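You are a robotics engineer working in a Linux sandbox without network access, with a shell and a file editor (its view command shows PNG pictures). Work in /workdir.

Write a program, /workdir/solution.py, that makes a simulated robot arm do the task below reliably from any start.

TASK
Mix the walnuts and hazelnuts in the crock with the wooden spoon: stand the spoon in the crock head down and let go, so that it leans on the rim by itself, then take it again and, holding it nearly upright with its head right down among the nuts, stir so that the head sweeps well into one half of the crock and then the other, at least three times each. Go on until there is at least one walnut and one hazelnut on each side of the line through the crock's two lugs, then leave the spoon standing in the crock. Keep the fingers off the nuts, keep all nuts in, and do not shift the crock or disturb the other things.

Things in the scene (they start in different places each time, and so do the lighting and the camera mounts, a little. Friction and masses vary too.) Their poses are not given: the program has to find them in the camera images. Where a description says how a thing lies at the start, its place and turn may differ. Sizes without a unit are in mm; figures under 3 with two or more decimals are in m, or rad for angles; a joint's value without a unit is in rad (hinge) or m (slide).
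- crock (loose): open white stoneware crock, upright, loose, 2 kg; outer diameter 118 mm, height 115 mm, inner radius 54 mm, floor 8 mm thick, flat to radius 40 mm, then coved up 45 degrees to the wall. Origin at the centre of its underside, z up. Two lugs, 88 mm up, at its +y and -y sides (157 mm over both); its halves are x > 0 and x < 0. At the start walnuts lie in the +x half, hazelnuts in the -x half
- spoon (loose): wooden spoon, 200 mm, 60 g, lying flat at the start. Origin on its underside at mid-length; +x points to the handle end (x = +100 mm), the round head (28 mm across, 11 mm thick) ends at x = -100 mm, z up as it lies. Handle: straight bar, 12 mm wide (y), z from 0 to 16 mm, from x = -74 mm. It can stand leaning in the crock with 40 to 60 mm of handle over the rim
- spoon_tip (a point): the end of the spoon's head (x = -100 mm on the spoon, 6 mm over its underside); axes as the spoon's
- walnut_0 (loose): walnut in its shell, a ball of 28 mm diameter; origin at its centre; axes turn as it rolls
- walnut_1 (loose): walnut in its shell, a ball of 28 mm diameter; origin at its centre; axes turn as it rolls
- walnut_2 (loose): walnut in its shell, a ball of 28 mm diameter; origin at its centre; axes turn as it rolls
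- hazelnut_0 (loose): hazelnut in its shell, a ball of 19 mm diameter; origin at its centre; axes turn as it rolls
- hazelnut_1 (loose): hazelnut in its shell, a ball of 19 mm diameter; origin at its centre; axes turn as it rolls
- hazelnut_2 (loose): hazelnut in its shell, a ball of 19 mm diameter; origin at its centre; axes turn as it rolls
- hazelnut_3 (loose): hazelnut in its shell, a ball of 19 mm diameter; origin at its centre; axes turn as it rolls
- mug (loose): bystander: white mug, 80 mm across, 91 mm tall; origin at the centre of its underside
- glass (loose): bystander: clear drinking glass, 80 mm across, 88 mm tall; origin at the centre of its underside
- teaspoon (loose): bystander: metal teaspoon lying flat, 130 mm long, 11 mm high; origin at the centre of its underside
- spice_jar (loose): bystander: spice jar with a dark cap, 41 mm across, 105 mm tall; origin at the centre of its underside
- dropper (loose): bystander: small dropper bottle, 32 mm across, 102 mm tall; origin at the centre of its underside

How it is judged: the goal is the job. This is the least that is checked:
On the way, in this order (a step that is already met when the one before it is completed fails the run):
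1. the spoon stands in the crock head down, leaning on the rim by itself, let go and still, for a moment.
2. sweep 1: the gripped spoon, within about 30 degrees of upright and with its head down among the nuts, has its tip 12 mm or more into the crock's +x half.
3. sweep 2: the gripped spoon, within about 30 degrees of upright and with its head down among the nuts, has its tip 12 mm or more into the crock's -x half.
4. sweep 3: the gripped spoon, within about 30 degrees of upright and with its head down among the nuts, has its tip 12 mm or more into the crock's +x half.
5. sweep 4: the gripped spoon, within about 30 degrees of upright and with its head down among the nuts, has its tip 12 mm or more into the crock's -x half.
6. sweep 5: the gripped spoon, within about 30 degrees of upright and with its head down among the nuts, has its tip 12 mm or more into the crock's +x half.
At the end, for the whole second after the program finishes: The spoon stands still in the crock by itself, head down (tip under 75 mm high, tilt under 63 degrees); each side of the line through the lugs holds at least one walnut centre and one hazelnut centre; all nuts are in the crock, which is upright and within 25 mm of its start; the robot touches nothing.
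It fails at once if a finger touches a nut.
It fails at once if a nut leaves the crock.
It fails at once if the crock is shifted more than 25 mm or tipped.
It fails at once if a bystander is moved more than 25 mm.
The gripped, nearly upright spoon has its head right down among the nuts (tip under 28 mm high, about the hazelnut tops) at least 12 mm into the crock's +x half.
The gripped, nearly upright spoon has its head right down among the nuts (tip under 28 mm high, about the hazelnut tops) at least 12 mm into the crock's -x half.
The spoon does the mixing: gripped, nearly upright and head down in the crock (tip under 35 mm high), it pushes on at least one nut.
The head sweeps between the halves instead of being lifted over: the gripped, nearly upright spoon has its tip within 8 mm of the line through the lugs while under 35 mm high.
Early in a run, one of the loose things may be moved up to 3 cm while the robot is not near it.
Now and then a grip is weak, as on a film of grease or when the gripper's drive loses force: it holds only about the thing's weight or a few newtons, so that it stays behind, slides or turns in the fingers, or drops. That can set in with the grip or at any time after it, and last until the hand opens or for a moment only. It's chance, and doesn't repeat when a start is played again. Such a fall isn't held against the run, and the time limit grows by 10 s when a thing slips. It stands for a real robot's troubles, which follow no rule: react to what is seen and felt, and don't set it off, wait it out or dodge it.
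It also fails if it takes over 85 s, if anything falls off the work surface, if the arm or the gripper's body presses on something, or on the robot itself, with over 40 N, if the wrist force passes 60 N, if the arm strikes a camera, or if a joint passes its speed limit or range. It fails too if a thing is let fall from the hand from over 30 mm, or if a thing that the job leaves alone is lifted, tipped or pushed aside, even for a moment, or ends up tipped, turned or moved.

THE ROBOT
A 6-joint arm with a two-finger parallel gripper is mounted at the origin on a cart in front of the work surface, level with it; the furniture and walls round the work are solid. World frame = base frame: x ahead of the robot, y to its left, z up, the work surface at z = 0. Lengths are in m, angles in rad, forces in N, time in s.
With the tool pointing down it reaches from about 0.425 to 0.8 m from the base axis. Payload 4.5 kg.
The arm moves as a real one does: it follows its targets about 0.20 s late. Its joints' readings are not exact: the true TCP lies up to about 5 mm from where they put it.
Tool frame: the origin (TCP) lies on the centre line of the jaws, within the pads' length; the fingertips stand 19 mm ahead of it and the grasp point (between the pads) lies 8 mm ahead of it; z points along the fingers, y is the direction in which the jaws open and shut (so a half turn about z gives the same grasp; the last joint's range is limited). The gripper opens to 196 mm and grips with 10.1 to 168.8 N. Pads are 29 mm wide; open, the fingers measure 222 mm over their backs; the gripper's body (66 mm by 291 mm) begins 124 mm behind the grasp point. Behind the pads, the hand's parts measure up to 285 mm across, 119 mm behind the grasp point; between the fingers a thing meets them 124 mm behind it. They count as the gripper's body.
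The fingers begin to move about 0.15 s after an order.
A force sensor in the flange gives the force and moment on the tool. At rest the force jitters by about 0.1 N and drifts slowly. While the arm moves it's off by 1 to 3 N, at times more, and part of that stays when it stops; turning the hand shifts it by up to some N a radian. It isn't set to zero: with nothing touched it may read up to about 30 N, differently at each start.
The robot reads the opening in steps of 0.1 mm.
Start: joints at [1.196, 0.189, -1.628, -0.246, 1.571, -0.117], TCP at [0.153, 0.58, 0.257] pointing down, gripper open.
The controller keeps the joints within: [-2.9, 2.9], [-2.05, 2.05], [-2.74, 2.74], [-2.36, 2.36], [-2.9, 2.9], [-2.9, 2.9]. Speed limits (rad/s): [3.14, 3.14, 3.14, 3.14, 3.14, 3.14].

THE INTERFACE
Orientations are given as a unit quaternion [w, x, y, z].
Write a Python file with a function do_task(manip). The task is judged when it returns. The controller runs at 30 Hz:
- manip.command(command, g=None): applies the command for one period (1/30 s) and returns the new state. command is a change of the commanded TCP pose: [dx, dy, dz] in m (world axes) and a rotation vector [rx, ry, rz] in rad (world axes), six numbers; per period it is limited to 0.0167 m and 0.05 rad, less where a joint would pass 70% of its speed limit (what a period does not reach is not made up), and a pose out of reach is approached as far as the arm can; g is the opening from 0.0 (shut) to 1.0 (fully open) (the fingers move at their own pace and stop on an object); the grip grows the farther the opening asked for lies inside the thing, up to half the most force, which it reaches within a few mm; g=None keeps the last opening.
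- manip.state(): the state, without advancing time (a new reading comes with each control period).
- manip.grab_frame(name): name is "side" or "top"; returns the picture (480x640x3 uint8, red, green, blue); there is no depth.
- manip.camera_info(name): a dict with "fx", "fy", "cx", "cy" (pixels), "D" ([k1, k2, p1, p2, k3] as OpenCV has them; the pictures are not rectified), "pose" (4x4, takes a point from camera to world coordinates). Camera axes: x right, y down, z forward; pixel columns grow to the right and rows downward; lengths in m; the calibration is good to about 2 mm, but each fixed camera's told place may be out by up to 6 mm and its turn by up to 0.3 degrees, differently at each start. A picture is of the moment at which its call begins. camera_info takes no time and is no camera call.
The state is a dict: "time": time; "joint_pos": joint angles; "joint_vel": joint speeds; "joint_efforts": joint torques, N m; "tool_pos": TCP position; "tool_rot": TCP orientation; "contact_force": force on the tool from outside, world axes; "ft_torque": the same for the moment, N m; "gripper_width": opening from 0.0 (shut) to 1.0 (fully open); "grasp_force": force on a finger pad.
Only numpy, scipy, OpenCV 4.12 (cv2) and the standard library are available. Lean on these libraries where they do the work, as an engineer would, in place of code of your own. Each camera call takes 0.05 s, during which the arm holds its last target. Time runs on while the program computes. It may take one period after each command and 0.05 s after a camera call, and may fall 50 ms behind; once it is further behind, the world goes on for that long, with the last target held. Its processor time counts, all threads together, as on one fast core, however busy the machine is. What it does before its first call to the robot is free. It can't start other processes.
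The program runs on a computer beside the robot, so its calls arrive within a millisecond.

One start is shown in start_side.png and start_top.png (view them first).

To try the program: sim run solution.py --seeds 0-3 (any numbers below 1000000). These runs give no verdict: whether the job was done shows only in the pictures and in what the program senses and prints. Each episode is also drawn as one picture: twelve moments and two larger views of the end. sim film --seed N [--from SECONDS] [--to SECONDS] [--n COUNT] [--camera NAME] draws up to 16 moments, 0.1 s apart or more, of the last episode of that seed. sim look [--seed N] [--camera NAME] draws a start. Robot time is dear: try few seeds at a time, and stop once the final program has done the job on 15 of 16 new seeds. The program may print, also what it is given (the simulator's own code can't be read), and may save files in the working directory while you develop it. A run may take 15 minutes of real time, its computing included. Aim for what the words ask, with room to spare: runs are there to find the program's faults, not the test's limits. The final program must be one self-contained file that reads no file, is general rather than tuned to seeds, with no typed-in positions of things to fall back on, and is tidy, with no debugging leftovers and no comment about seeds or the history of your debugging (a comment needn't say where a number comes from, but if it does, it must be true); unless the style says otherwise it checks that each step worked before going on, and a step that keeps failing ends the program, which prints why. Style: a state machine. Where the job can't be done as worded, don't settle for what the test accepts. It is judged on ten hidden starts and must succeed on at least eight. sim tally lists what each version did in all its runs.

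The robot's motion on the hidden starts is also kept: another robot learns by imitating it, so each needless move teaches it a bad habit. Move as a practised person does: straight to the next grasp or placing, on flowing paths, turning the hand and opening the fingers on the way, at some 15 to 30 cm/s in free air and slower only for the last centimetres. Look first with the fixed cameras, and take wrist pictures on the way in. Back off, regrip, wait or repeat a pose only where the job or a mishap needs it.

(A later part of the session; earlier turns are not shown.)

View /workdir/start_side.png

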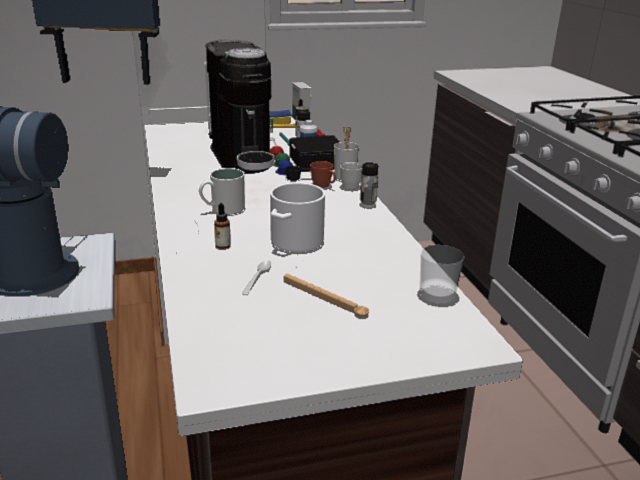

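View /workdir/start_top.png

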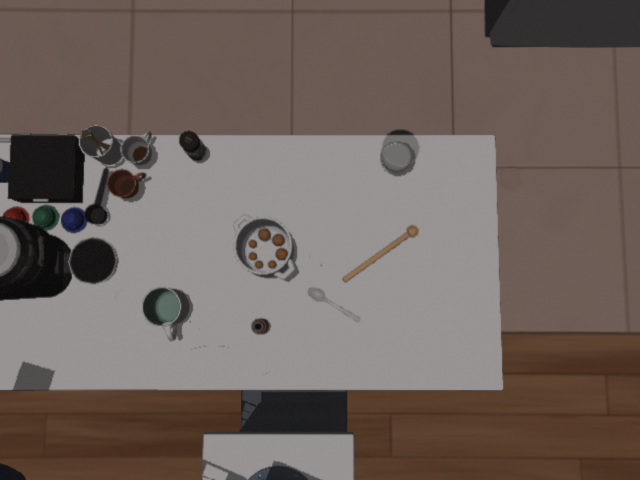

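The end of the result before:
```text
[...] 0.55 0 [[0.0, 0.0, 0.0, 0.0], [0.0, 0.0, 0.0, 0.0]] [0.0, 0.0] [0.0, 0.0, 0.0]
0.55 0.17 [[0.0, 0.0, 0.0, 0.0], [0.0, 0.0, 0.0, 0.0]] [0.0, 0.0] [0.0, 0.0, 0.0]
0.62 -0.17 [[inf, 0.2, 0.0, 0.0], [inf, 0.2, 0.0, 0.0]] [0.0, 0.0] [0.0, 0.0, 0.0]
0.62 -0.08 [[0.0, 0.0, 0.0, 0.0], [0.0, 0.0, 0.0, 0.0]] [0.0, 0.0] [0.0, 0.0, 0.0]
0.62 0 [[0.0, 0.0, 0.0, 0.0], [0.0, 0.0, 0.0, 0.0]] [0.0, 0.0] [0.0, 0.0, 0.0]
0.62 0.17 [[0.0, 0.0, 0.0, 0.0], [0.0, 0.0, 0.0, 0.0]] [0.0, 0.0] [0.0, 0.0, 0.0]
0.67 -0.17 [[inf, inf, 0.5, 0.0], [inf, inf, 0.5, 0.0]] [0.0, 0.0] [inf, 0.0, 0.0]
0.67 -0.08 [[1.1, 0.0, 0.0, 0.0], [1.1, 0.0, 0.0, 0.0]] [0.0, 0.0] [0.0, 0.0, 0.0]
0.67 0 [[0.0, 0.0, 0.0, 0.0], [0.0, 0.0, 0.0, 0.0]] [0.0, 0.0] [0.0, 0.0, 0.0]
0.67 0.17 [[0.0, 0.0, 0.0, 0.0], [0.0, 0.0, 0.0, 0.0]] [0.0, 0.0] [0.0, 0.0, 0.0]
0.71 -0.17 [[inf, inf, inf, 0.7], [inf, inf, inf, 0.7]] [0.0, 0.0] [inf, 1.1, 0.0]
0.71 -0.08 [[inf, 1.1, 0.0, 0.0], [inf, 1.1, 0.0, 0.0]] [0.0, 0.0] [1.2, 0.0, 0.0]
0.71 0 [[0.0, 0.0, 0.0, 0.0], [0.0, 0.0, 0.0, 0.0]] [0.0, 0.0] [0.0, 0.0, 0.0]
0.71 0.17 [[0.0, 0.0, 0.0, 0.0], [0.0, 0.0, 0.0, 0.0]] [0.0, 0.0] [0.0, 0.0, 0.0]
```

```bash
cd /workdir && python3 -m pyflakes solution.py 2>&1 | head; awk 'length>120{print FILENAME":"FNR": "length}' solution.py; for n in $(grep -oE '^[A-Z_, ]+ =' solution.py | tr -d '=,' ); do [ $(grep -cw $n solution.py) -lt 2 ] && echo unused $n; done; for n in $(grep -oP 'def \K\w+' solution.py); do [ $(grep -cw $n solution.py) -lt 2 ] && echo unused $n; done; sed -n '/^# -* the nuts/,/^# -* the arm/p' solution.py
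```

```bash
cd /workdir && sed -n '/^# -* the job/,$p' solution.py
```

```text
solution.py:271: 122
solution.py:285: 127
solution.py:541: 127
solution.py:1270: 124
unused do_task
# ---------------------------------------------------------------- the nuts

FLOOR_CELLS = grid(*[np.arange(-20, 21) * 0.002] * 2)
FLOOR_CELLS = FLOOR_CELLS[np.linalg.norm(FLOOR_CELLS, axis=1) < FLOOR_FLAT - 0.001]
KINDS = (NUT_RADII == HAZELNUT).astype(int)
# For two nuts by the sum of their kinds: the pairs of cells too close for both.
CLASHES = [cdist(FLOOR_CELLS, FLOOR_CELLS) < 2 * np.sqrt(product) - 0.003
           for product in (WALNUT ** 2, WALNUT * HAZELNUT, HAZELNUT ** 2)]


def nut_cover(top, crock, spoon):
    """How much nut less bare floor a walnut and a hazelnut on each floor cell would cover, in hazelnut areas."""
    step = 0.001

    def spoon_mask(inset, grow):
        boxes = (((inset, 2 * HEAD_RADIUS - inset), (inset - HEAD_RADIUS, HEAD_RADIUS - inset), (-0.007, 0.004)),
                 ((inset, SPOON_LENGTH), (inset - 0.007, 0.007 - inset), (-HANDLE_HALF, HANDLE_HALF)))
        return top.mask([spoon[:3] + corners(box) @ spoon_axes(spoon) for box in boxes], grow)

    near_spoon = spoon_mask(0, 1)
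    visible = top.mouth & ~top.hidden & ~spoon_mask(0.005, 0) & (top.red > 0.16)
    floor_tint, nut_tint = np.percentile(top.tint[visible > 0], [25, 92])
    nutty = np.clip(((top.tint - floor_tint) / (nut_tint - floor_tint) - 0.15) / 0.35, 0, 1)
    # +1 for nut, -1 for floor, 0 where hidden; near the spoon only the nuts' own colour counts.
    evidence = visible * (nutty * (1 + np.where(near_spoon, top.ruddy ** 2, 1)) - 1)
    head = spoon_point(spoon, 0.01) + np.outer([-0.006, 0, 0.006], spoon_axes(spoon)[1])
    from_head = cdist(FLOOR_CELLS, head[:, :2] - crock).min(1)
    distance = np.hypot(*np.meshgrid(*[np.arange(-15, 16) * step] * 2))
    covers = []
    for radius in (WALNUT, HAZELNUT):
        plan, _ = top.plan_view(evidence.astype(np.float32), crock, FLOOR_Z + radius, 0.056, step)
        disc = np.clip((radius - distance) / step + 0.5, 0, 1) * step ** 2 / (np.pi * HAZELNUT ** 2)
        cover = sample(cv2.filter2D(plan, -1, disc), (FLOOR_CELLS[None, :, ::-1] + 0.056) / step)[0]
        covers.append(np.where(from_head > radius, cover, -9))
    return np.array(covers)


def find_nuts(top, crock, spoon, lug_yaw, random):
    """Centres of the nuts from the crock's, walnuts first, and how plainly the picture shows them mixed.

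    Three large and four small discs are laid on the floor, from many random beginnings, so as
    to cover the most nut.  That is done again with one kind barred from one half; the second
    result is the cover that the best such unmixed layout loses, in hazelnut areas.
    """
    tries = 48
    covers = np.repeat(nut_cover(top, crock, spoon)[None], 5, axis=0)
    for case, (kind, side) in enumerate(itertools.product((0, 1), (-1, 1)), 1):
        covers[case, kind, side * FLOOR_CELLS @ flat(lug_yaw)[:2] > 0.002] = -9
    covers = np.repeat(covers.swapaxes(0, 1), tries, axis=1)
    jitter = -np.log(random.standard_exponential((2 * 5 * tries, len(FLOOR_CELLS)), np.float32) + 1e-9)
    cells = {}
    for noise in (0.3, 0.24, 0.17, 0.1, 0.05, 0, 0):
        for nut, kind in enumerate(KINDS):
            cells.pop(nut, None)
            blocked = functools.reduce(np.logical_or, (CLASHES[kind + KINDS[other]][at] for other, at in cells.items()), False)
            shaken = covers[kind] + noise * jitter[random.integers(5 * tries):][:5 * tries]
            cells[nut] = (shaken - np.float32(9) * blocked).argmax(1)
    totals = sum(covers[KINDS[nut], np.arange(5 * tries), at] for nut, at in cells.items())
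    best = totals.argmax()
    return FLOOR_CELLS[[at[best] for at in cells.values()]], totals[best] - totals[tries:].max()


# ---------------------------------------------------------------- choosing a stroke
# Places on the crock's floor are complex numbers here: from its centre, with the real
# axis towards the hand.  The head's broad side lies along the imaginary axis.

STROKE_TIME, STROKE_STEPS = 2.5, 50
ROLLING_DRAG = 0.4                      # m/s^2
STIR_Z, STIR_TILT, STIR_SPEED = 0.016, rad(10), 0.05
SWEEP_DEPTH, SWEEPS = 0.016, 6


def stir_tilt(ahead):
    """The spoon's tilt towards the hand for a tip at ahead: it never overhangs the nuts on that side."""
    return np.arcsin(np.sin(STIR_TILT) - np.maximum(ahead, -0.026) / 0.14)


def push_nuts(nuts, tips, drag, friction=0, drift=0j):
    """Roll the nuts (7 x trials) on while the tip goes along tips (steps x trials).

    Returns where they stop, and the deepest that one was pinched between the head and the cove.
    A pinch counts for more if it would push the crock further the way it has drifted.
    """
    radii = NUT_RADII[:, None].astype(np.float32)
    first, second = np.triu_indices(len(radii), 1)
    touching = 2 * np.sqrt(radii[first] * radii[second])
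    share = np.zeros((len(radii), len(first)), np.complex64)
    share[first, np.arange(len(first))] = (radii[second] ** 2 / (radii[first] ** 2 + radii[second] ** 2))[:, 0]
    share[second, np.arange(len(first))] = share.sum(0) - 1
    flat_to = FLOOR_FLAT - radii * np.float32(np.tan(rad(22.5)))
    head_half = np.float32([0.008, 0.006])[KINDS, None]     # straight part of the head's section at the nut's height

    def length(z):
        return np.sqrt(z.real ** 2 + z.imag ** 2) + np.float32(1e-6)

    def out_of_head(nuts, head):
        away = nuts - head
        away.imag -= np.clip(away.imag, -head_half, head_half)
        return away * np.maximum((radii + 0.0075) / length(away) - 1, 0)

    nuts, travel, pinch = nuts.astype(np.complex64), np.zeros(nuts.shape, np.complex64), 0
    slowing = np.float32(drag * (STROKE_TIME / STROKE_STEPS) ** 2)
    further = np.complex64(np.conj(drift) / 0.012)
    for index, head in enumerate((tips + 0.001).astype(np.complex64)):
        before = nuts
        nuts = nuts + travel * np.maximum(1 - slowing / length(travel), 0)
        for _ in range(2):
            settled, nuts = nuts, nuts + out_of_head(nuts, head)
            between = nuts[first] - nuts[second]
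            nuts = nuts + share @ (between * np.maximum(touching / length(between) - 1, 0))
            outward, into_cove = nuts / length(nuts), np.maximum(length(nuts) - flat_to, 0)
            slide, grab = ((nuts - settled) * outward.conj()).imag, friction * into_cove
            nuts = nuts - outward * (into_cove + 1j * np.clip(slide, -grab, grab))
        if index > 2:       # the first steps only ease out the overlaps of the picture's estimate
            travel, squeeze = nuts - before, out_of_head(nuts, head)
            pinch = np.maximum(pinch, (length(squeeze) + np.maximum((squeeze * further).real, 0)).max(0))
    return nuts, pinch


def mix_margins(depths, counted=True):
    """How far each kind of nut reaches into each half, from the nuts' distances from the line through the lugs."""
    return np.array([np.where(counted, side * depths, -FLOOR_FLAT)[KINDS == kind].max(0)
                     for kind in (0, 1) for side in (-1, 1)])


def plan_stroke(nuts, start, half, drift, urge, in_view, random):
    """The tip's path for one loop that leaves the nuts well mixed and in view without pinching any.

    The loop goes well into the half of the crock that lies in the direction half, then into the
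    other, and ends on the side away from the hand.  The greater the urge, the more it counts
    to move nuts at all.  in_view(nuts, tip) tells which the top camera would see.  Loops are drawn
    at random, and the best are varied and tried again with errors in the model.
    """
    spline = CubicSpline(np.linspace(0, 1, 7), np.eye(7), bc_type="clamped")(np.linspace(0, 1, STROKE_STEPS))
    # The arm rounds the path off, and the nuts get time to stop.
    followed = gaussian_filter1d(np.pad(spline, ((3, 5), (0, 0)), "edge"), 0.13 * STROKE_STEPS / STROKE_TIME,
                                 axis=0, mode="nearest")

    def scatter(size, shape):
        return size * (random.normal(size=shape) + 1j * random.normal(size=shape))

    def allowed(loops):
        loops = loops[:, (-0.023 < loops[6].real) & (loops[6].real < -0.010) & (np.abs(loops[6].imag) < 0.007)]
        tips = followed @ loops
        depth = (tips[11:-11] / half).real      # while the spoon is well upright
        deep = np.minimum(np.maximum.accumulate(depth), -depth).max(0) > SWEEP_DEPTH + 0.003
        inside = (np.abs(tips[len(tips) // 4:]).max(0) < 0.034) & (tips.real.max(0) < 0.03)
        return loops[:, inside & deep]

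    def merit(loops, trials):
        loops = np.repeat(loops, trials, axis=1)
        count = loops.shape[1]
        tips = followed @ loops + scatter(0.0015, count) * np.linspace(0, 1, len(followed))[:, None] ** 0.3
        drag = ROLLING_DRAG * np.exp(0.6 * random.normal(size=count))
        friction = np.float32(random.uniform(0.1, 0.3, count))
        ends, pinch = push_nuts(nuts[:, None] + scatter(0.0015, (len(nuts), count)), tips, drag, friction, drift)
        # Once let go, the head may slide on as far as the cove.
        after, _ = push_nuts(ends, np.linspace(tips[-1], -0.033, 8), 1.0)
        reached = np.minimum(mix_margins((np.c_[ends, after] / half).real).reshape(4, 2, -1), 0.014).mean(1)
        seen = np.clip(mix_margins((ends / half).real, in_view(ends, tips[-1])).min(0), -0.004, 0.014 + 0.003 * urge)
        moved = np.minimum(np.abs(ends - nuts[:, None]), 0.04).sum(0)
        merits = (reached.mean(0) + 0.5 * reached.min(0) + seen + 0.035 * urge * moved
                  - 3 * np.maximum(pinch - 0.001, 0) - 6 * np.maximum(pinch - 0.003, 0)
                  - 0.05 * np.abs(np.diff(tips, axis=0)).sum(0))
        return merits.reshape(-1, trials).mean(1)

    count = 8000
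    loops = np.full((7, count), start)
    loops[6] = random.uniform(-0.023, -0.010, count) + 1j * random.uniform(-0.007, 0.007, count)
    for knot, side in ((2, 1), (4, -1)):
        loops[knot] = half * (side * random.uniform(0.02, 0.034, count) + 1j * random.uniform(-0.024, 0.024, count))
    loops[1::2] = (loops[:-1:2] + loops[2::2]) / 2 + scatter(0.012, (3, count))
    loops = allowed(loops)[:, :1500]
    for trials, keep, children, spread in ((1, 200, 0, 0), (5, 25, 20, 0.004), (2, 100, 0, 0),
                                           (6, 15, 20, 0.002), (3, 40, 0, 0), (20, 1, 0, 0)):
        loops = loops[:, np.argsort(-merit(loops, trials))[:keep]]
        varied = np.repeat(loops, children, axis=1)
        varied[1:] += scatter(spread, varied[1:].shape)
        loops = np.c_[loops, allowed(varied)]
    return spline @ loops[:, 0]


# ---------------------------------------------------------------- the arm
```

```text
# ---------------------------------------------------------------- the job

FREE_SPEED, CLEAR_Z = 0.28, 0.135       # in free air; fingertips or spoon above CLEAR_Z pass over everything
GRASP_ALONG = 0.174                     # on the part of the handle that stands out over the rim
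LOWEST_GRASP = 0.0165                   # leaves the fingertips just over the work surface
PICK_OPENING, CROCK_OPENING = 0.032, 0.056
# With the handle to the robot's right and the hand leaning further that way,
# the top camera sees into the crock and the side camera sees the handle.
LEAN_HEADING, STIR_ANGLES = rad(-90), rad([112, 104, 96, 88])
WITHDRAWAL = 0.03 * flat(LEAN_HEADING) + 0.055 * UP
# Evidence of mixing, as find_nuts measures it: to stop stirring, to stop after long stirring, to confirm.
PLAINLY_MIXED, FAIRLY_MIXED, STILL_MIXED = 0.3, 0.2, 0.13
MOST_TRIES, STIR_UNTIL, TIME_LIMIT = 9, 74.0, 83.0


class Failure(Exception):
    pass


class Job:
    """The state machine: each state is a method that returns the next one.

    look -> pick -> carry -> set_down -> let_go -> retake -> stir -> set_down -> let_go -> done

    A slip or a bump leads to put_back, back_off or search, and from there into the same chain.
    """

    def __init__(self, manip):
        self.manip, self.arm = manip, Arm(manip)
        self.cameras = {name: Camera(manip.camera_info(name)) for name in ("top", "side")}
        self.turns, self.ticks = itertools.cycle(self.cameras), 0
        self.pictures = deque(maxlen=8)
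        self.latest = {}        # camera name -> newest picture
        self.rims = {}          # camera name -> time and pixel at which it last saw the rim's centre
        self.lug_views = []     # the crock's centre and the votes for its lugs, from pictures with the hand away
        self.lug_yaw, self.nuts = 0.0, None
        self.random = np.random.default_rng(0)
        self.spoon = None       # its pose when it isn't held
        self.grip = self.first_grip = None      # as it is now, and as the spoon was picked up
        self.gripped_at, self.pick_opening = 0.0, PICK_OPENING
        self.cup = None         # top camera's pixel of the centre of a cup's rim next to the handle
        self.crock_home = None  # where the crock was when the spoon first stood in it
        self.sweeps = 0         # how often the head has gone well into the other half
        self.swept_half = 0     # the half it was in last, +1 or -1
        self.unmixed_looks = 0  # how many looks in a row haven't shown the nuts mixed
        self.stirred = False
        self.state, self.tries = self.look, Counter()

    def run(self):
        while self.state:
            name = self.state.__name__
            print(f"{self.arm.time:5.1f} s  {name}")
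            self.tries[name] += 1
            if self.tries[name] > MOST_TRIES:
                raise Failure(f"the step '{name}' keeps failing")
            self.state = self.state()

    # ---- sensing

    @property
    def crock(self):
        """Its centre as the top camera saw it, unless the side camera has since seen it elsewhere."""
        if not self.rims:
            return None
        seen = {name: self.cameras[name].on_plane(pixel, RIM_Z)[:2] for name, (_, pixel) in self.rims.items()}
        newer = "side" in seen and self.rims["side"][0] > self.rims["top"][0] and self.cameras["side"].aligned
        return seen["side" if newer and np.linalg.norm(seen["side"] - seen["top"]) > 0.014 else "top"]

    def note_lugs(self, top, centre):
        """Pool the pictures, as shadows mislead single ones; those from before the crock moved count for little."""
        self.lug_views.append((centre, lug_votes(top, centre)))
        votes = sum(votes / (1 + (np.linalg.norm(place - centre) / 0.008) ** 2) for place, votes in self.lug_views)
        self.lug_yaw += wrap(2 * (LUG_YAWS[votes.argmax()] - self.lug_yaw)) / 2      # the halves keep their names

    @property
    def held(self):
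        return self.grip.spoon(self.arm.hand)

    def tip_depth(self):
        """The held spoon's tip along the crock's x axis; the head is thinner than the handle."""
        spoon = self.held
        return (spoon[:3] - 0.002 * spoon_axes(spoon)[2] - np.r_[self.crock, 0]) @ flat(self.lug_yaw)

    def in_crock(self, spoon):
        return spoon[2] < RIM_Z and np.linalg.norm(spoon[:2] - self.crock) < RIM_IN

    def snap(self, name):
        """Take a picture, and keep the camera's alignment and the crock's place up to date with it."""
        camera, state, crock = self.cameras[name], self.manip.state(), self.crock
        picture = Picture(camera, self.manip.grab_frame(name), state, crock)
        if crock is not None:
            if picture.hand[1] < crock[1] + 0.1:        # the errors differ from place to place
                align_camera(picture)
            centre, quality = rim_fit(picture, crock, 0.046 if self.crock_home is None else 0.02)
            if quality > 0.45:
                self.rims[name] = picture.time, camera.project(np.r_[centre, RIM_Z])
                if name == "top" and np.linalg.norm(picture.hand[:2] - centre) > 0.2:
                    self.note_lugs(picture, centre)
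        self.latest[name] = picture
        self.pictures.append(picture)
        return picture

    def step(self, every=5):
        """One control period.  Every few the cameras take a picture in turn, which is returned."""
        if self.arm.time > TIME_LIMIT:
            raise Failure("out of time")
        among_nuts = self.arm.opening == 0 and self.in_crock(self.held) and self.held[2] < 0.05
        stirring = self.state == self.stir
        self.arm.soft, self.arm.memory = np.array([1, 1, not stirring]) * among_nuts, 150 if stirring else 45
        self.arm.tick()
        self.ticks += 1
        if self.ticks < every:
            return None
        self.ticks = 0
        return self.snap(next(self.turns))

    def wait(self, seconds):
        until = self.arm.time + seconds
        while self.arm.time < until:
            self.step()

    def finish_move(self, within=0.0015):
        while not self.arm.arrived(within):
            self.step()

    def give_way(self):
        """After a bump: stop, and move a little the way the contact pushes."""
        arm = self.arm
        arm.stop()
        arm.add([arm.goal + np.r_[0.008 * unit(arm.push), 0, 0]], 0.1)
        self.finish_move(0.003)
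        arm.tare()

    def close_on_handle(self):
        """Shut the fingers; true if they hold the handle firmly."""
        arm = self.arm
        arm.tare()
        arm.opening, deadline, firm = 0.0, arm.time + 0.9, 0
        while firm < 4 and arm.time < deadline:
            self.step()
            firm = firm + 1 if arm.state["grasp_force"] > 45 else 0
        along, _, up = spoon_axes(self.spoon)
        offset = arm.hand[:3] - self.spoon[:3]
        self.grip, self.gripped_at = replace(self.grip, along=offset @ along, above=offset @ up), arm.time
        return firm == 4 and 0.009 < arm.width < 0.021

    def open_to(self, opening):
        self.arm.opening, deadline = opening, self.arm.time + 1.0
        while self.arm.width < opening - 0.006 and self.arm.time < deadline:
            self.step()

    def grip_trouble(self, picture):
        """'lost', 'slipped' (the grip is brought up to date), 'weak' or None."""
        if self.arm.width < 0.006:
            return "lost"
        # Among the nuts little of the spoon shows, so it takes more pictures to be sure.
        least, most, doubt = (5, 8, 0.3) if self.in_crock(self.held) else (2, 4, 0.08)
        views = [view for view in self.pictures if view.time >= self.gripped_at][-most:]
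        slipped = fit_grip(views, self.grip, doubt) if picture and len(views) >= least else None
        if slipped:
            self.grip, self.gripped_at = slipped, self.arm.time
            return "slipped"
        return "weak" if self.arm.state["grasp_force"] < 35 else None

    def looks_mixed(self, top, spoon, plainly):
        """Find the nuts; true if both kinds are seen on both sides at least that plainly."""
        self.nuts, evidence = find_nuts(top, self.crock, spoon, self.lug_yaw, self.random)
        self.unmixed_looks = 0 if evidence > plainly else self.unmixed_looks + 1
        return evidence > plainly

    def follow_lying(self, overview):
        """Bring the lying spoon's pose up to date; returns the newest top picture that still shows all of it."""
        top, side = self.latest["top"], self.latest.get("side")
        if not sample(top.mask(top.parts, 15), top.camera.project(spoon_point(self.spoon, STATIONS[:, None]))).any():
            overview = top
        earlier = fit_lying([overview], self.spoon, 0.042)[0] if overview else None
        if not (side and side.camera.aligned):
            self.spoon = earlier if overview else self.spoon
            return overview
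        spoon, score = fit_lying([top, side], self.spoon, 0.042)
        if overview and score > 0.3 and sum(spoon_score(view, earlier[None])[0] for view in (top, side)) < score - 0.2:
            apart = spoon_point(spoon, GRASP_ALONG) - spoon_point(earlier, GRASP_ALONG)
            overview = overview if np.linalg.norm(apart) < 0.006 else None
        if overview:
            self.spoon, _ = fit_lying([overview, top, side], earlier, 0.006)
        elif score > 0.3:
            self.spoon = spoon
        return overview

    def watch_standing(self, since, follow):
        """Finish the move while watching the spoon; true once it is seen to stand still in the crock.

        With a grip to follow, the move is bent to end with the open fingers round the handle.
        """
        arm, fits, deadline = self.arm, [], self.arm.time + max(self.arm.time_left, 0) + 3.0
        while arm.time < deadline:
            picture = self.step(4)
            if picture and picture is self.latest["top"] and picture.time > since:
                floor = picture.camera.project(ring(self.crock, 0.03, FLOOR_Z))
                if sample(picture.mask(picture.parts), floor).mean() < 0.2:
                    views = [picture] + [view for view in [self.latest["side"]] if view.time > since]
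                    spoon, _ = fit_leaning(views, self.crock, self.spoon[3], rad(40))
                    if spoon_score(picture, spoon[None])[0] < 0.2:
                        return False
                    self.spoon = spoon
                    fits.append((picture.time, spoon_point(spoon, GRASP_ALONG)))
                    if follow:
                        if abs(spoon[3] - follow.spoon(arm.goal)[3]) > rad(35):
                            return False
                        if arm.time_left > 0 or np.linalg.norm((follow.hand(spoon) - arm.goal)[:3]) > 0.004:
                            arm.bend_to(follow.hand(spoon))
            steady = [t for t, place in fits if np.linalg.norm(place - fits[-1][1]) < 0.004]
            if arm.arrived(0.002) and steady and steady[-1] - steady[0] > 0.6:
                return True
        return False

    # ---- planning

    def lean_pose(self, beyond=0.018, left=0.0):
        """The spoon a hair short of resting on the floor and the rim, its tip beyond the crock's centre."""
        return leaning(self.crock, np.array([LEAN_HEADING, -beyond, left, 0.001]), gap=0.001)

    def view_pose(self, beyond, left):
        """The spoon tilted almost on to the rim, so that the top camera sees past the hand."""
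        pose = self.lean_pose(beyond, left)
        return np.r_[pose[:2], STIR_Z, pose[3], pose[4] + rad(2)]

    def next_stroke(self, side):
        """Spoon poses for one loop, first into the given half; it ends in a view pose."""
        spoon, crock, camera = self.grip.spoon(self.arm.goal), self.crock, self.cameras["top"]
        turn = np.exp(1j * LEAN_HEADING)

        def on_floor(point):
            """Where on the floor the top camera sees a point."""
            return complex(*camera.on_plane(camera.project(point), FLOOR_Z + 0.012)[:2] - crock) / turn

        mouth = on_floor(np.r_[crock, RIM_Z])
        head, fingers = (on_floor(spoon_point(self.lean_pose(), at)) for at in (0, GRASP_ALONG - 0.01))

        def in_view(nuts, tip):
            from_tip = (nuts - tip) * abs(fingers - head) / (fingers - head)
            return ((np.abs(nuts - mouth) < RIM_IN - 0.003) & (np.abs(nuts - fingers) > 0.028)
                    & ((from_tip.real < 0) | (np.abs(from_tip.imag) > 0.013)))

        nuts, start, half, drift = (np.asarray(v)[..., :2] @ [1, 1j] / turn for v in (
            self.nuts, spoon[:2] - crock, side * flat(self.lug_yaw), crock - self.crock_home))
        tips = plan_stroke(nuts, start, half, drift, self.unmixed_looks, in_view, self.random)
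        share = np.linspace(0, 1, len(tips))
        leaving, ending = np.clip(1 - share / 0.22, 0, 1), np.clip((share - 0.78) / 0.22, 0, 1)
        tilts = ((1 - leaving - ending) * stir_tilt(tips.real) + leaving * (np.pi / 2 - spoon[4])
                 + ending * (np.pi / 2 - self.view_pose(-tips[-1].real, tips[-1].imag)[4]))
        heights = STIR_Z + leaving * max(spoon[2] - STIR_Z, 0)
        return np.c_[crock + np.c_[(tips * turn).real, (tips * turn).imag], heights,
                     LEAN_HEADING + leaving * (spoon[3] - LEAN_HEADING), np.pi / 2 - tilts]

    def reach_path(self, goal):
        """Hand poses from here, round the robot's base and over everything, to just above goal."""
        start, height = self.arm.goal, max(goal[2] + 0.05, CLEAR_Z)
        over, low = np.r_[goal[:2], height + 0.1, goal[3:]], np.r_[goal[:2], height, goal[3:]]
        if np.linalg.norm((start - goal)[:2]) < 0.04 and np.abs(start - goal)[3:].max() < rad(20):
            return curve(start, np.r_[goal[:2], max(min(start[2], height), goal[2] + 0.03), goal[3:]])
        via = (start + over) / 2
        spread = np.arccos(min(1, unit(start[:2]) @ unit(goal[:2])))
        via[:2] = unit(via[:2]) * max(np.linalg.norm(via[:2]), 0.49 / np.cos(spread / 4))
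        via[2] = max(via[2], over[2])
        return curve(start, via, over, low)

    def carry_path(self, spoon, heading, elevation):
        """Spoon poses up over everything, across, and down to the crock's mouth, steepening on the way."""
        height = CLEAR_Z + 0.03
        over = np.r_[self.crock, height, heading, elevation]
        mouth = np.r_[self.crock, RIM_Z - 0.01, heading, elevation]
        if self.in_crock(spoon):
            upright = np.r_[self.crock, spoon[2] + 0.012, spoon[3], max(spoon[4], rad(72))]
            return np.vstack([curve(spoon, upright), curve(upright, np.r_[upright[:3], heading, upright[4]])])
        if spoon[2] > height - 0.02:
            return curve(spoon, over, mouth)
        top = np.r_[spoon[:2], height, spoon[3], max(spoon[4], elevation / 2)]
        return curve(spoon, spoon + [0, 0, 0.35 * (height - spoon[2]), 0, 0], top, over, mouth)

    def choose_grip(self, spoon, leans):
        """The grip, of those with the given leans of the hand, that suits the arm from here to the crock.
< truncated lines 283-284 >
...st turned from.
        """
        above = max(0, LOWEST_GRASP - spoon_point(spoon, GRASP_ALONG)[2])
        options = []
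        for turn in wrap(spoon[3] - LEAN_HEADING) + np.array([-2, 0, 2]) * np.pi:
            if abs(turn) < rad(230):
                start = np.r_[spoon[:3], LEAN_HEADING + turn, spoon[4]]
                path = np.vstack([self.carry_path(start, LEAN_HEADING, rad(66))[::6], self.lean_pose()])
                for (rank, lean), half_turns in itertools.product(enumerate(leans), (0, 1)):
                    grip = Grip(GRASP_ALONG, above, spoon[4] + lean, half_turns)
                    hands = grip.hand(path)
                    cost = awkwardness(hands) + abs(turn) + 0.4 * abs(hands[0, 3] - self.arm.goal[3]) + 0.4 * rank
                    options.append((cost, grip, start))
        cost, grip, start = min(options, key=lambda option: option[0])
        if not np.isfinite(cost):
            raise Failure("the spoon is out of reach")
        return grip, start

    def make_room(self):
        """Shift the grip along the lying handle, right the hand or narrow it, if the crock or a cup is in the way."""
        lugs = self.crock + np.outer([-1, 1], (LUG_REACH - 0.015) * flat(self.lug_yaw + np.pi / 2)[:2])
        things = [(self.crock, RIM_OUT), (lugs[0], 0.019), (lugs[1], 0.019)]
        if self.cup is not None:
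            things.append((self.cameras["top"].on_plane(self.cup, CUP_Z)[:2], CUP_RADIUS))
        places, radii = (np.array(column) for column in zip(*things))
        places = (places - self.spoon[:2]) @ np.array(spoon_axes(self.spoon))[:2, :2].T
        grip = self.first_grip

        def room(option):
            angle, along, opening = option
            overhang = np.tan(angle) * (RIM_Z - LOWEST_GRASP) / 2
            half_size = PAD_HALF + abs(overhang), opening / 2 + FINGER_THICK
            outside = np.maximum(np.abs(places - [along + overhang, 0]) - half_size, 0)
            return min(*np.linalg.norm(outside, axis=1) - radii, 0.012)

        if room((grip.angle, grip.along, self.arm.opening)) < 0.008:
            ends = np.array([self.spoon, self.lean_pose()])
            angles = [grip.angle] + [angle for angle in rad([0, -8])
                                     if awkwardness(replace(grip, angle=angle).hand(ends)) < 1]
            options = itertools.product(angles, (GRASP_ALONG, 0.186, 0.16, 0.146), (PICK_OPENING, 0.024))
            angle, along, self.arm.opening = max(options, key=room)
            self.first_grip = replace(grip, angle=angle, along=along)

    # ---- states

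    def look(self):
        """Find the crock and the spoon, and learn the colours of the wood and the nuts in this light."""
        top = self.snap("top")
        crock = find_crock(top)
        self.spoon, score = find_lying(top)
        if crock is None or score < 0.4:
            print("the crock or the spoon is not to be seen")
            self.wait(0.3)
            return self.look
        self.rims["top"] = top.time, top.camera.project(np.r_[crock, RIM_Z])
        self.note_lugs(top, crock)
        cup = find_cup(top, spoon_point(self.spoon, GRASP_ALONG)[:2], crock)
        self.cup = None if cup is None else top.camera.project(np.r_[cup, CUP_Z])
        inside = top.mask([ring(crock, RIM_IN, RIM_Z)]) > 0
        nuts = inside & (top.tint > np.percentile(top.tint[inside], 82))
        top.camera.nut_redness = np.percentile(top.redness[nuts], 40)
        wood = sample(top.tint, top.camera.project(spoon_point(self.spoon, STATIONS[:, None])))
        for camera in self.cameras.values():
            camera.spoon_tint = np.clip(np.median(wood), 0.22, 0.37)
        return self.pick

    def pick(self):
        """Go for the handle's end, following the spoon if it is moved meanwhile."""
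        arm, overview, is_lying = self.arm, self.latest["top"], self.spoon[4] == 0
        self.first_grip, self.spoon = self.choose_grip(self.spoon, rad([12, 5, -3, -12, 25, 40]))
        arm.opening = PICK_OPENING if is_lying else 0.046
        if is_lying:
            self.make_room()
        goal = self.first_grip.hand(self.spoon)
        arm.add(self.reach_path(goal), FREE_SPEED)
        descent = curve(arm.goal, goal)
        arm.add(descent, np.interp(descent[:, 2] - goal[2], [0.02, 0.11], [0.045, 0.2]))
        while not arm.arrived(0.002):
            picture = self.step(8 if arm.time_left > 2.2 else 4)
            if arm.hand[2] < goal[2] + 0.125 and arm.bumped(14):
                return self.back_off
            if picture and is_lying and arm.hand[2] > goal[2] + 0.025:
                overview = self.follow_lying(overview)
                if arm.hand[2] > CLEAR_Z:
                    self.make_room()
                arm.bend_to(self.first_grip.hand(self.spoon))
        return self.grasp

    def grasp(self):
        self.grip, self.pick_opening = self.first_grip, self.arm.opening
        return self.carry if self.close_on_handle() else self.regrip

    def carry(self):
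        """Take the spoon to the crock's mouth, watching that it stays as it was gripped."""
        arm, spoon = self.arm, self.grip.spoon(self.arm.goal)
        path = self.carry_path(spoon, LEAN_HEADING, max(spoon[4], rad(66)))
        arm.add(self.grip.hand(path), np.interp(path[:, 2], [0.01, 0.06], [0.14, FREE_SPEED]))
        while arm.time_left > 0.05:
            picture = self.step()
            trouble = self.grip_trouble(picture)
            if trouble == "lost":
                return self.search
            if trouble and arm.hand[2] < 0.08:
                arm.cut()
                return self.put_back
            if trouble == "slipped":
                return self.steady
            if self.held[2] < CLEAR_Z and arm.bumped(16):
                self.give_way()
                return self.steady
            if picture and path[-1, 2] > 0.08 and arm.time_left > 0.3:
                arm.bend_to(self.grip.hand(np.r_[self.crock, path[-1, 2:]]))
        return self.set_down

    def steady(self):
        """Stop, and see how the spoon sits in the fingers now."""
        self.arm.cut()
        deadline = self.arm.time + 2.0
        calm_from = self.arm.time + 0.7
        while self.arm.time < min(calm_from, deadline):
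            trouble = self.grip_trouble(self.step(3))
            if trouble == "lost":
                return self.search
            if trouble == "slipped":
                calm_from = self.arm.time + 0.6
        if self.in_crock(self.held):
            return self.set_down
        by_its_place = np.linalg.norm((self.arm.hand - self.first_grip.hand(self.spoon))[:2]) < 0.04
        return self.put_back if by_its_place and self.held[2] < 0.03 else self.carry

    def put_back(self):
        """Lay the spoon down where it was, for a fresh grip."""
        arm = self.arm
        path = curve(arm.goal, self.first_grip.hand(self.spoon))
        arm.add(path, np.interp(path[:, 2] - path[-1, 2], [0.01, 0.08], [0.05, 0.15]))
        while not arm.arrived(0.003):
            self.step()
            if arm.bumped(18):
                self.give_way()
        return self.regrip

    def regrip(self):
        """Open, and shut again if the lying handle was felt between the fingers and isn't seen elsewhere."""
        arm = self.arm
        felt = 0.009 < arm.width < 0.021
        self.open_to(self.pick_opening)
        if not felt or self.spoon[4] != 0:
            return self.back_off
        spoon, score = fit_lying([self.snap("top"), self.snap("side")], self.spoon, 0.024)
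        if score > 0.4:
            self.spoon = spoon
        error = self.first_grip.hand(self.spoon) - arm.goal
        return self.grasp if np.linalg.norm(error[:3]) < 0.012 and abs(error[3]) < rad(8) else self.back_off

    def back_off(self):
        """Rise a little and find the spoon again close by."""
        arm = self.arm
        arm.stop()
        arm.add(curve(arm.goal, arm.goal + [0, 0, 0.07, 0, 0]), 0.2)
        self.finish_move(0.005)
        if self.spoon[4] == 0 and self.tries["back_off"] < 3:
            self.spoon, score = fit_lying(self.latest.values(), self.spoon, 0.042)
            if score > 0.4:
                return self.pick
        return self.search

    def set_down(self):
        """Lower the head between the nuts and lean the handle on the rim."""
        arm, spoon, lean = self.arm, self.grip.spoon(self.arm.goal), self.lean_pose()
        if spoon[2] > 0.03:
            path = curve(spoon, np.r_[self.crock, lean[2] + 0.003, lean[3], max(spoon[4], rad(66))], lean)
            arm.add(self.grip.hand(path), np.interp(path[:, 2], [0.02, 0.07], [0.07, 0.16]))
        else:       # the tip stays where it is if it can, so as to leave the nuts as they are
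            ahead, left = (np.array([flat(LEAN_HEADING), flat(LEAN_HEADING + np.pi / 2)])[:, :2] @ (spoon[:2] - self.crock))
            lean = self.lean_pose(np.clip(-ahead, 0.008, 0.036), np.clip(left, -0.008, 0.008))
            arm.add(self.grip.hand(curve(spoon, lean)), 0.08)
        while not arm.arrived(0.002):
            trouble = self.grip_trouble(self.step())
            if trouble == "lost":
                return self.search
            if trouble == "slipped" and arm.time_left > 0.3:
                return self.steady
            if arm.bumped(12):
                self.give_way()
                if self.held[2] > 0.035:        # it came down on a nut
                    return self.set_down
        self.spoon = self.held
        return self.let_go

    def let_go(self):
        self.open_to(CROCK_OPENING)
        return self.withdraw if self.stirred else self.retake

    def retake(self):
        """Swing the open hand round to the stirring grip while the spoon stands by itself, then take it."""
        arm = self.arm
        half_turns = round((arm.goal[3] - self.spoon[3]) / np.pi)
        farthest = np.array([self.lean_pose(0.044), self.lean_pose() + np.r_[WITHDRAWAL, 0, 0]])
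        grip = min((Grip(GRASP_ALONG - 0.002, 0.0, angle, half_turns) for angle in STIR_ANGLES),
                   key=lambda grip: (awkwardness(grip.hand(farthest)), -grip.angle))
        arm.add(curve(arm.goal, grip.hand(self.spoon)), 0.15)
        if not self.watch_standing(arm.time + 0.3, grip):
            return self.search
        self.looks_mixed(self.latest["top"], self.spoon, PLAINLY_MIXED)
        if self.crock_home is None:
            self.crock_home = self.crock
        self.grip = grip
        return self.stir if self.close_on_handle() else self.let_go

    def stir(self):
        """Stir loop by loop until each half has been swept three times and the nuts are seen to be mixed."""
        arm = self.arm
        while not self.stirred:
            sweeps, half = self.sweeps, self.swept_half or np.sign(self.tip_depth()) or 1
            path = self.next_stroke(-half)
            strides = np.linalg.norm(np.diff(path[:, :2], axis=0, prepend=path[:1, :2]), axis=1)
            arm.add(self.grip.hand(path), FREE_SPEED, np.maximum(strides / STIR_SPEED, STROKE_TIME / STROKE_STEPS))
            while not arm.arrived(0.003):
                trouble = self.grip_trouble(self.step())
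                if trouble:
                    arm.cut()
                    return self.search if trouble == "lost" else self.set_down
                if arm.bumped(9):       # a nut is jammed: end the loop across the middle of the floor
                    self.give_way()
                    arm.add(self.grip.hand(curve(self.held, self.view_pose(0.008, 0))), 0.12)
                if -half * self.tip_depth() > SWEEP_DEPTH and self.held[2] < 0.021 and self.held[4] > rad(65):
                    sweeps, half = sweeps + 1, -half
            top = self.snap("top")
            slipped = fit_grip([top], self.grip, 0.035, with_head=True)
            if slipped:     # sweeps made with a slipping spoon may have fallen short, and don't count
                self.grip, self.gripped_at = slipped, arm.time
                return self.set_down
            self.sweeps, self.swept_half = sweeps, half
            # Where the rim or the fingers keep hiding a part of the nuts, a weaker view has to do.
            plainly = PLAINLY_MIXED if self.sweeps < SWEEPS + 4 else FAIRLY_MIXED
            mixed = self.looks_mixed(top, self.grip.spoon(top.hand), plainly)
            self.stirred = mixed and self.sweeps >= SWEEPS or arm.time > STIR_UNTIL
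        return self.set_down

    def withdraw(self):
        """Draw back from the handle, and check that the spoon stands and the nuts are mixed."""
        arm = self.arm
        arm.add(curve(arm.goal, arm.goal + np.r_[WITHDRAWAL, 0, 0]), 0.2)
        if not self.watch_standing(arm.time, None):
            return self.search
        if self.sweeps >= SWEEPS and self.looks_mixed(self.latest["top"], self.spoon, STILL_MIXED):
            return None
        if arm.time > STIR_UNTIL - 4:
            raise Failure("no time is left to stir until the nuts are seen to be mixed")
        self.stirred = False
        return self.retake if abs(self.spoon[3] - LEAN_HEADING) < rad(30) else self.pick

    def search(self):
        """Move out of the cameras' way and find the spoon, wherever it has got to."""
        arm = self.arm
        arm.cut()
        arm.opening = CROCK_OPENING
        self.wait(0.3)
        raised = np.r_[arm.goal[:2], max(arm.goal[2], 0.27), arm.goal[3:]]
        yaw = LEAN_HEADING + np.pi * np.clip(round((raised[3] - LEAN_HEADING) / np.pi), 0, 1)
        beside = min((np.r_[self.crock + 0.13 * flat(LEAN_HEADING)[:2], 0.25, yaw, lean * np.cos(yaw - LEAN_HEADING)]
                      for lean in rad([35, 20, 5])), key=lambda pose: awkwardness(pose[None]))
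        aside = np.r_[0.52 * flat(np.arctan2(*self.crock[::-1]) + rad(32))[:2], 0.3, yaw, 0]
        for view in (beside, aside):
            arm.add(curve(arm.goal, raised, view) if view is beside else curve(arm.goal, view), FREE_SPEED)
            self.finish_move(0.005)
            top, side = self.snap("top"), self.snap("side")
            standing, score = fit_leaning([top, side], self.crock, LEAN_HEADING, np.pi)
            if spoon_score(top, standing[None])[0] > 0.2 and score > 0.45:
                self.spoon = standing
                if self.stirred:
                    return self.withdraw
                return self.retake if abs(standing[3] - LEAN_HEADING) < rad(30) else self.pick
            spoon, score = find_lying(top)
            if score > 0.7:
                spoon, score = fit_lying([top, side], spoon, 0.012)
            propped, propped_score = find_propped(top, side)
            if max(score, propped_score) > 0.7:
                self.spoon = propped if propped_score > score + 0.2 else spoon
                return self.pick
        print("the spoon is not to be seen")
        return self.search


def do_task(manip):
    try:
        Job(manip).run()
        print("done: the nuts are mixed and the spoon stands in the crock")
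    except Failure as failure:
        print(f"stopped: {failure}")
```

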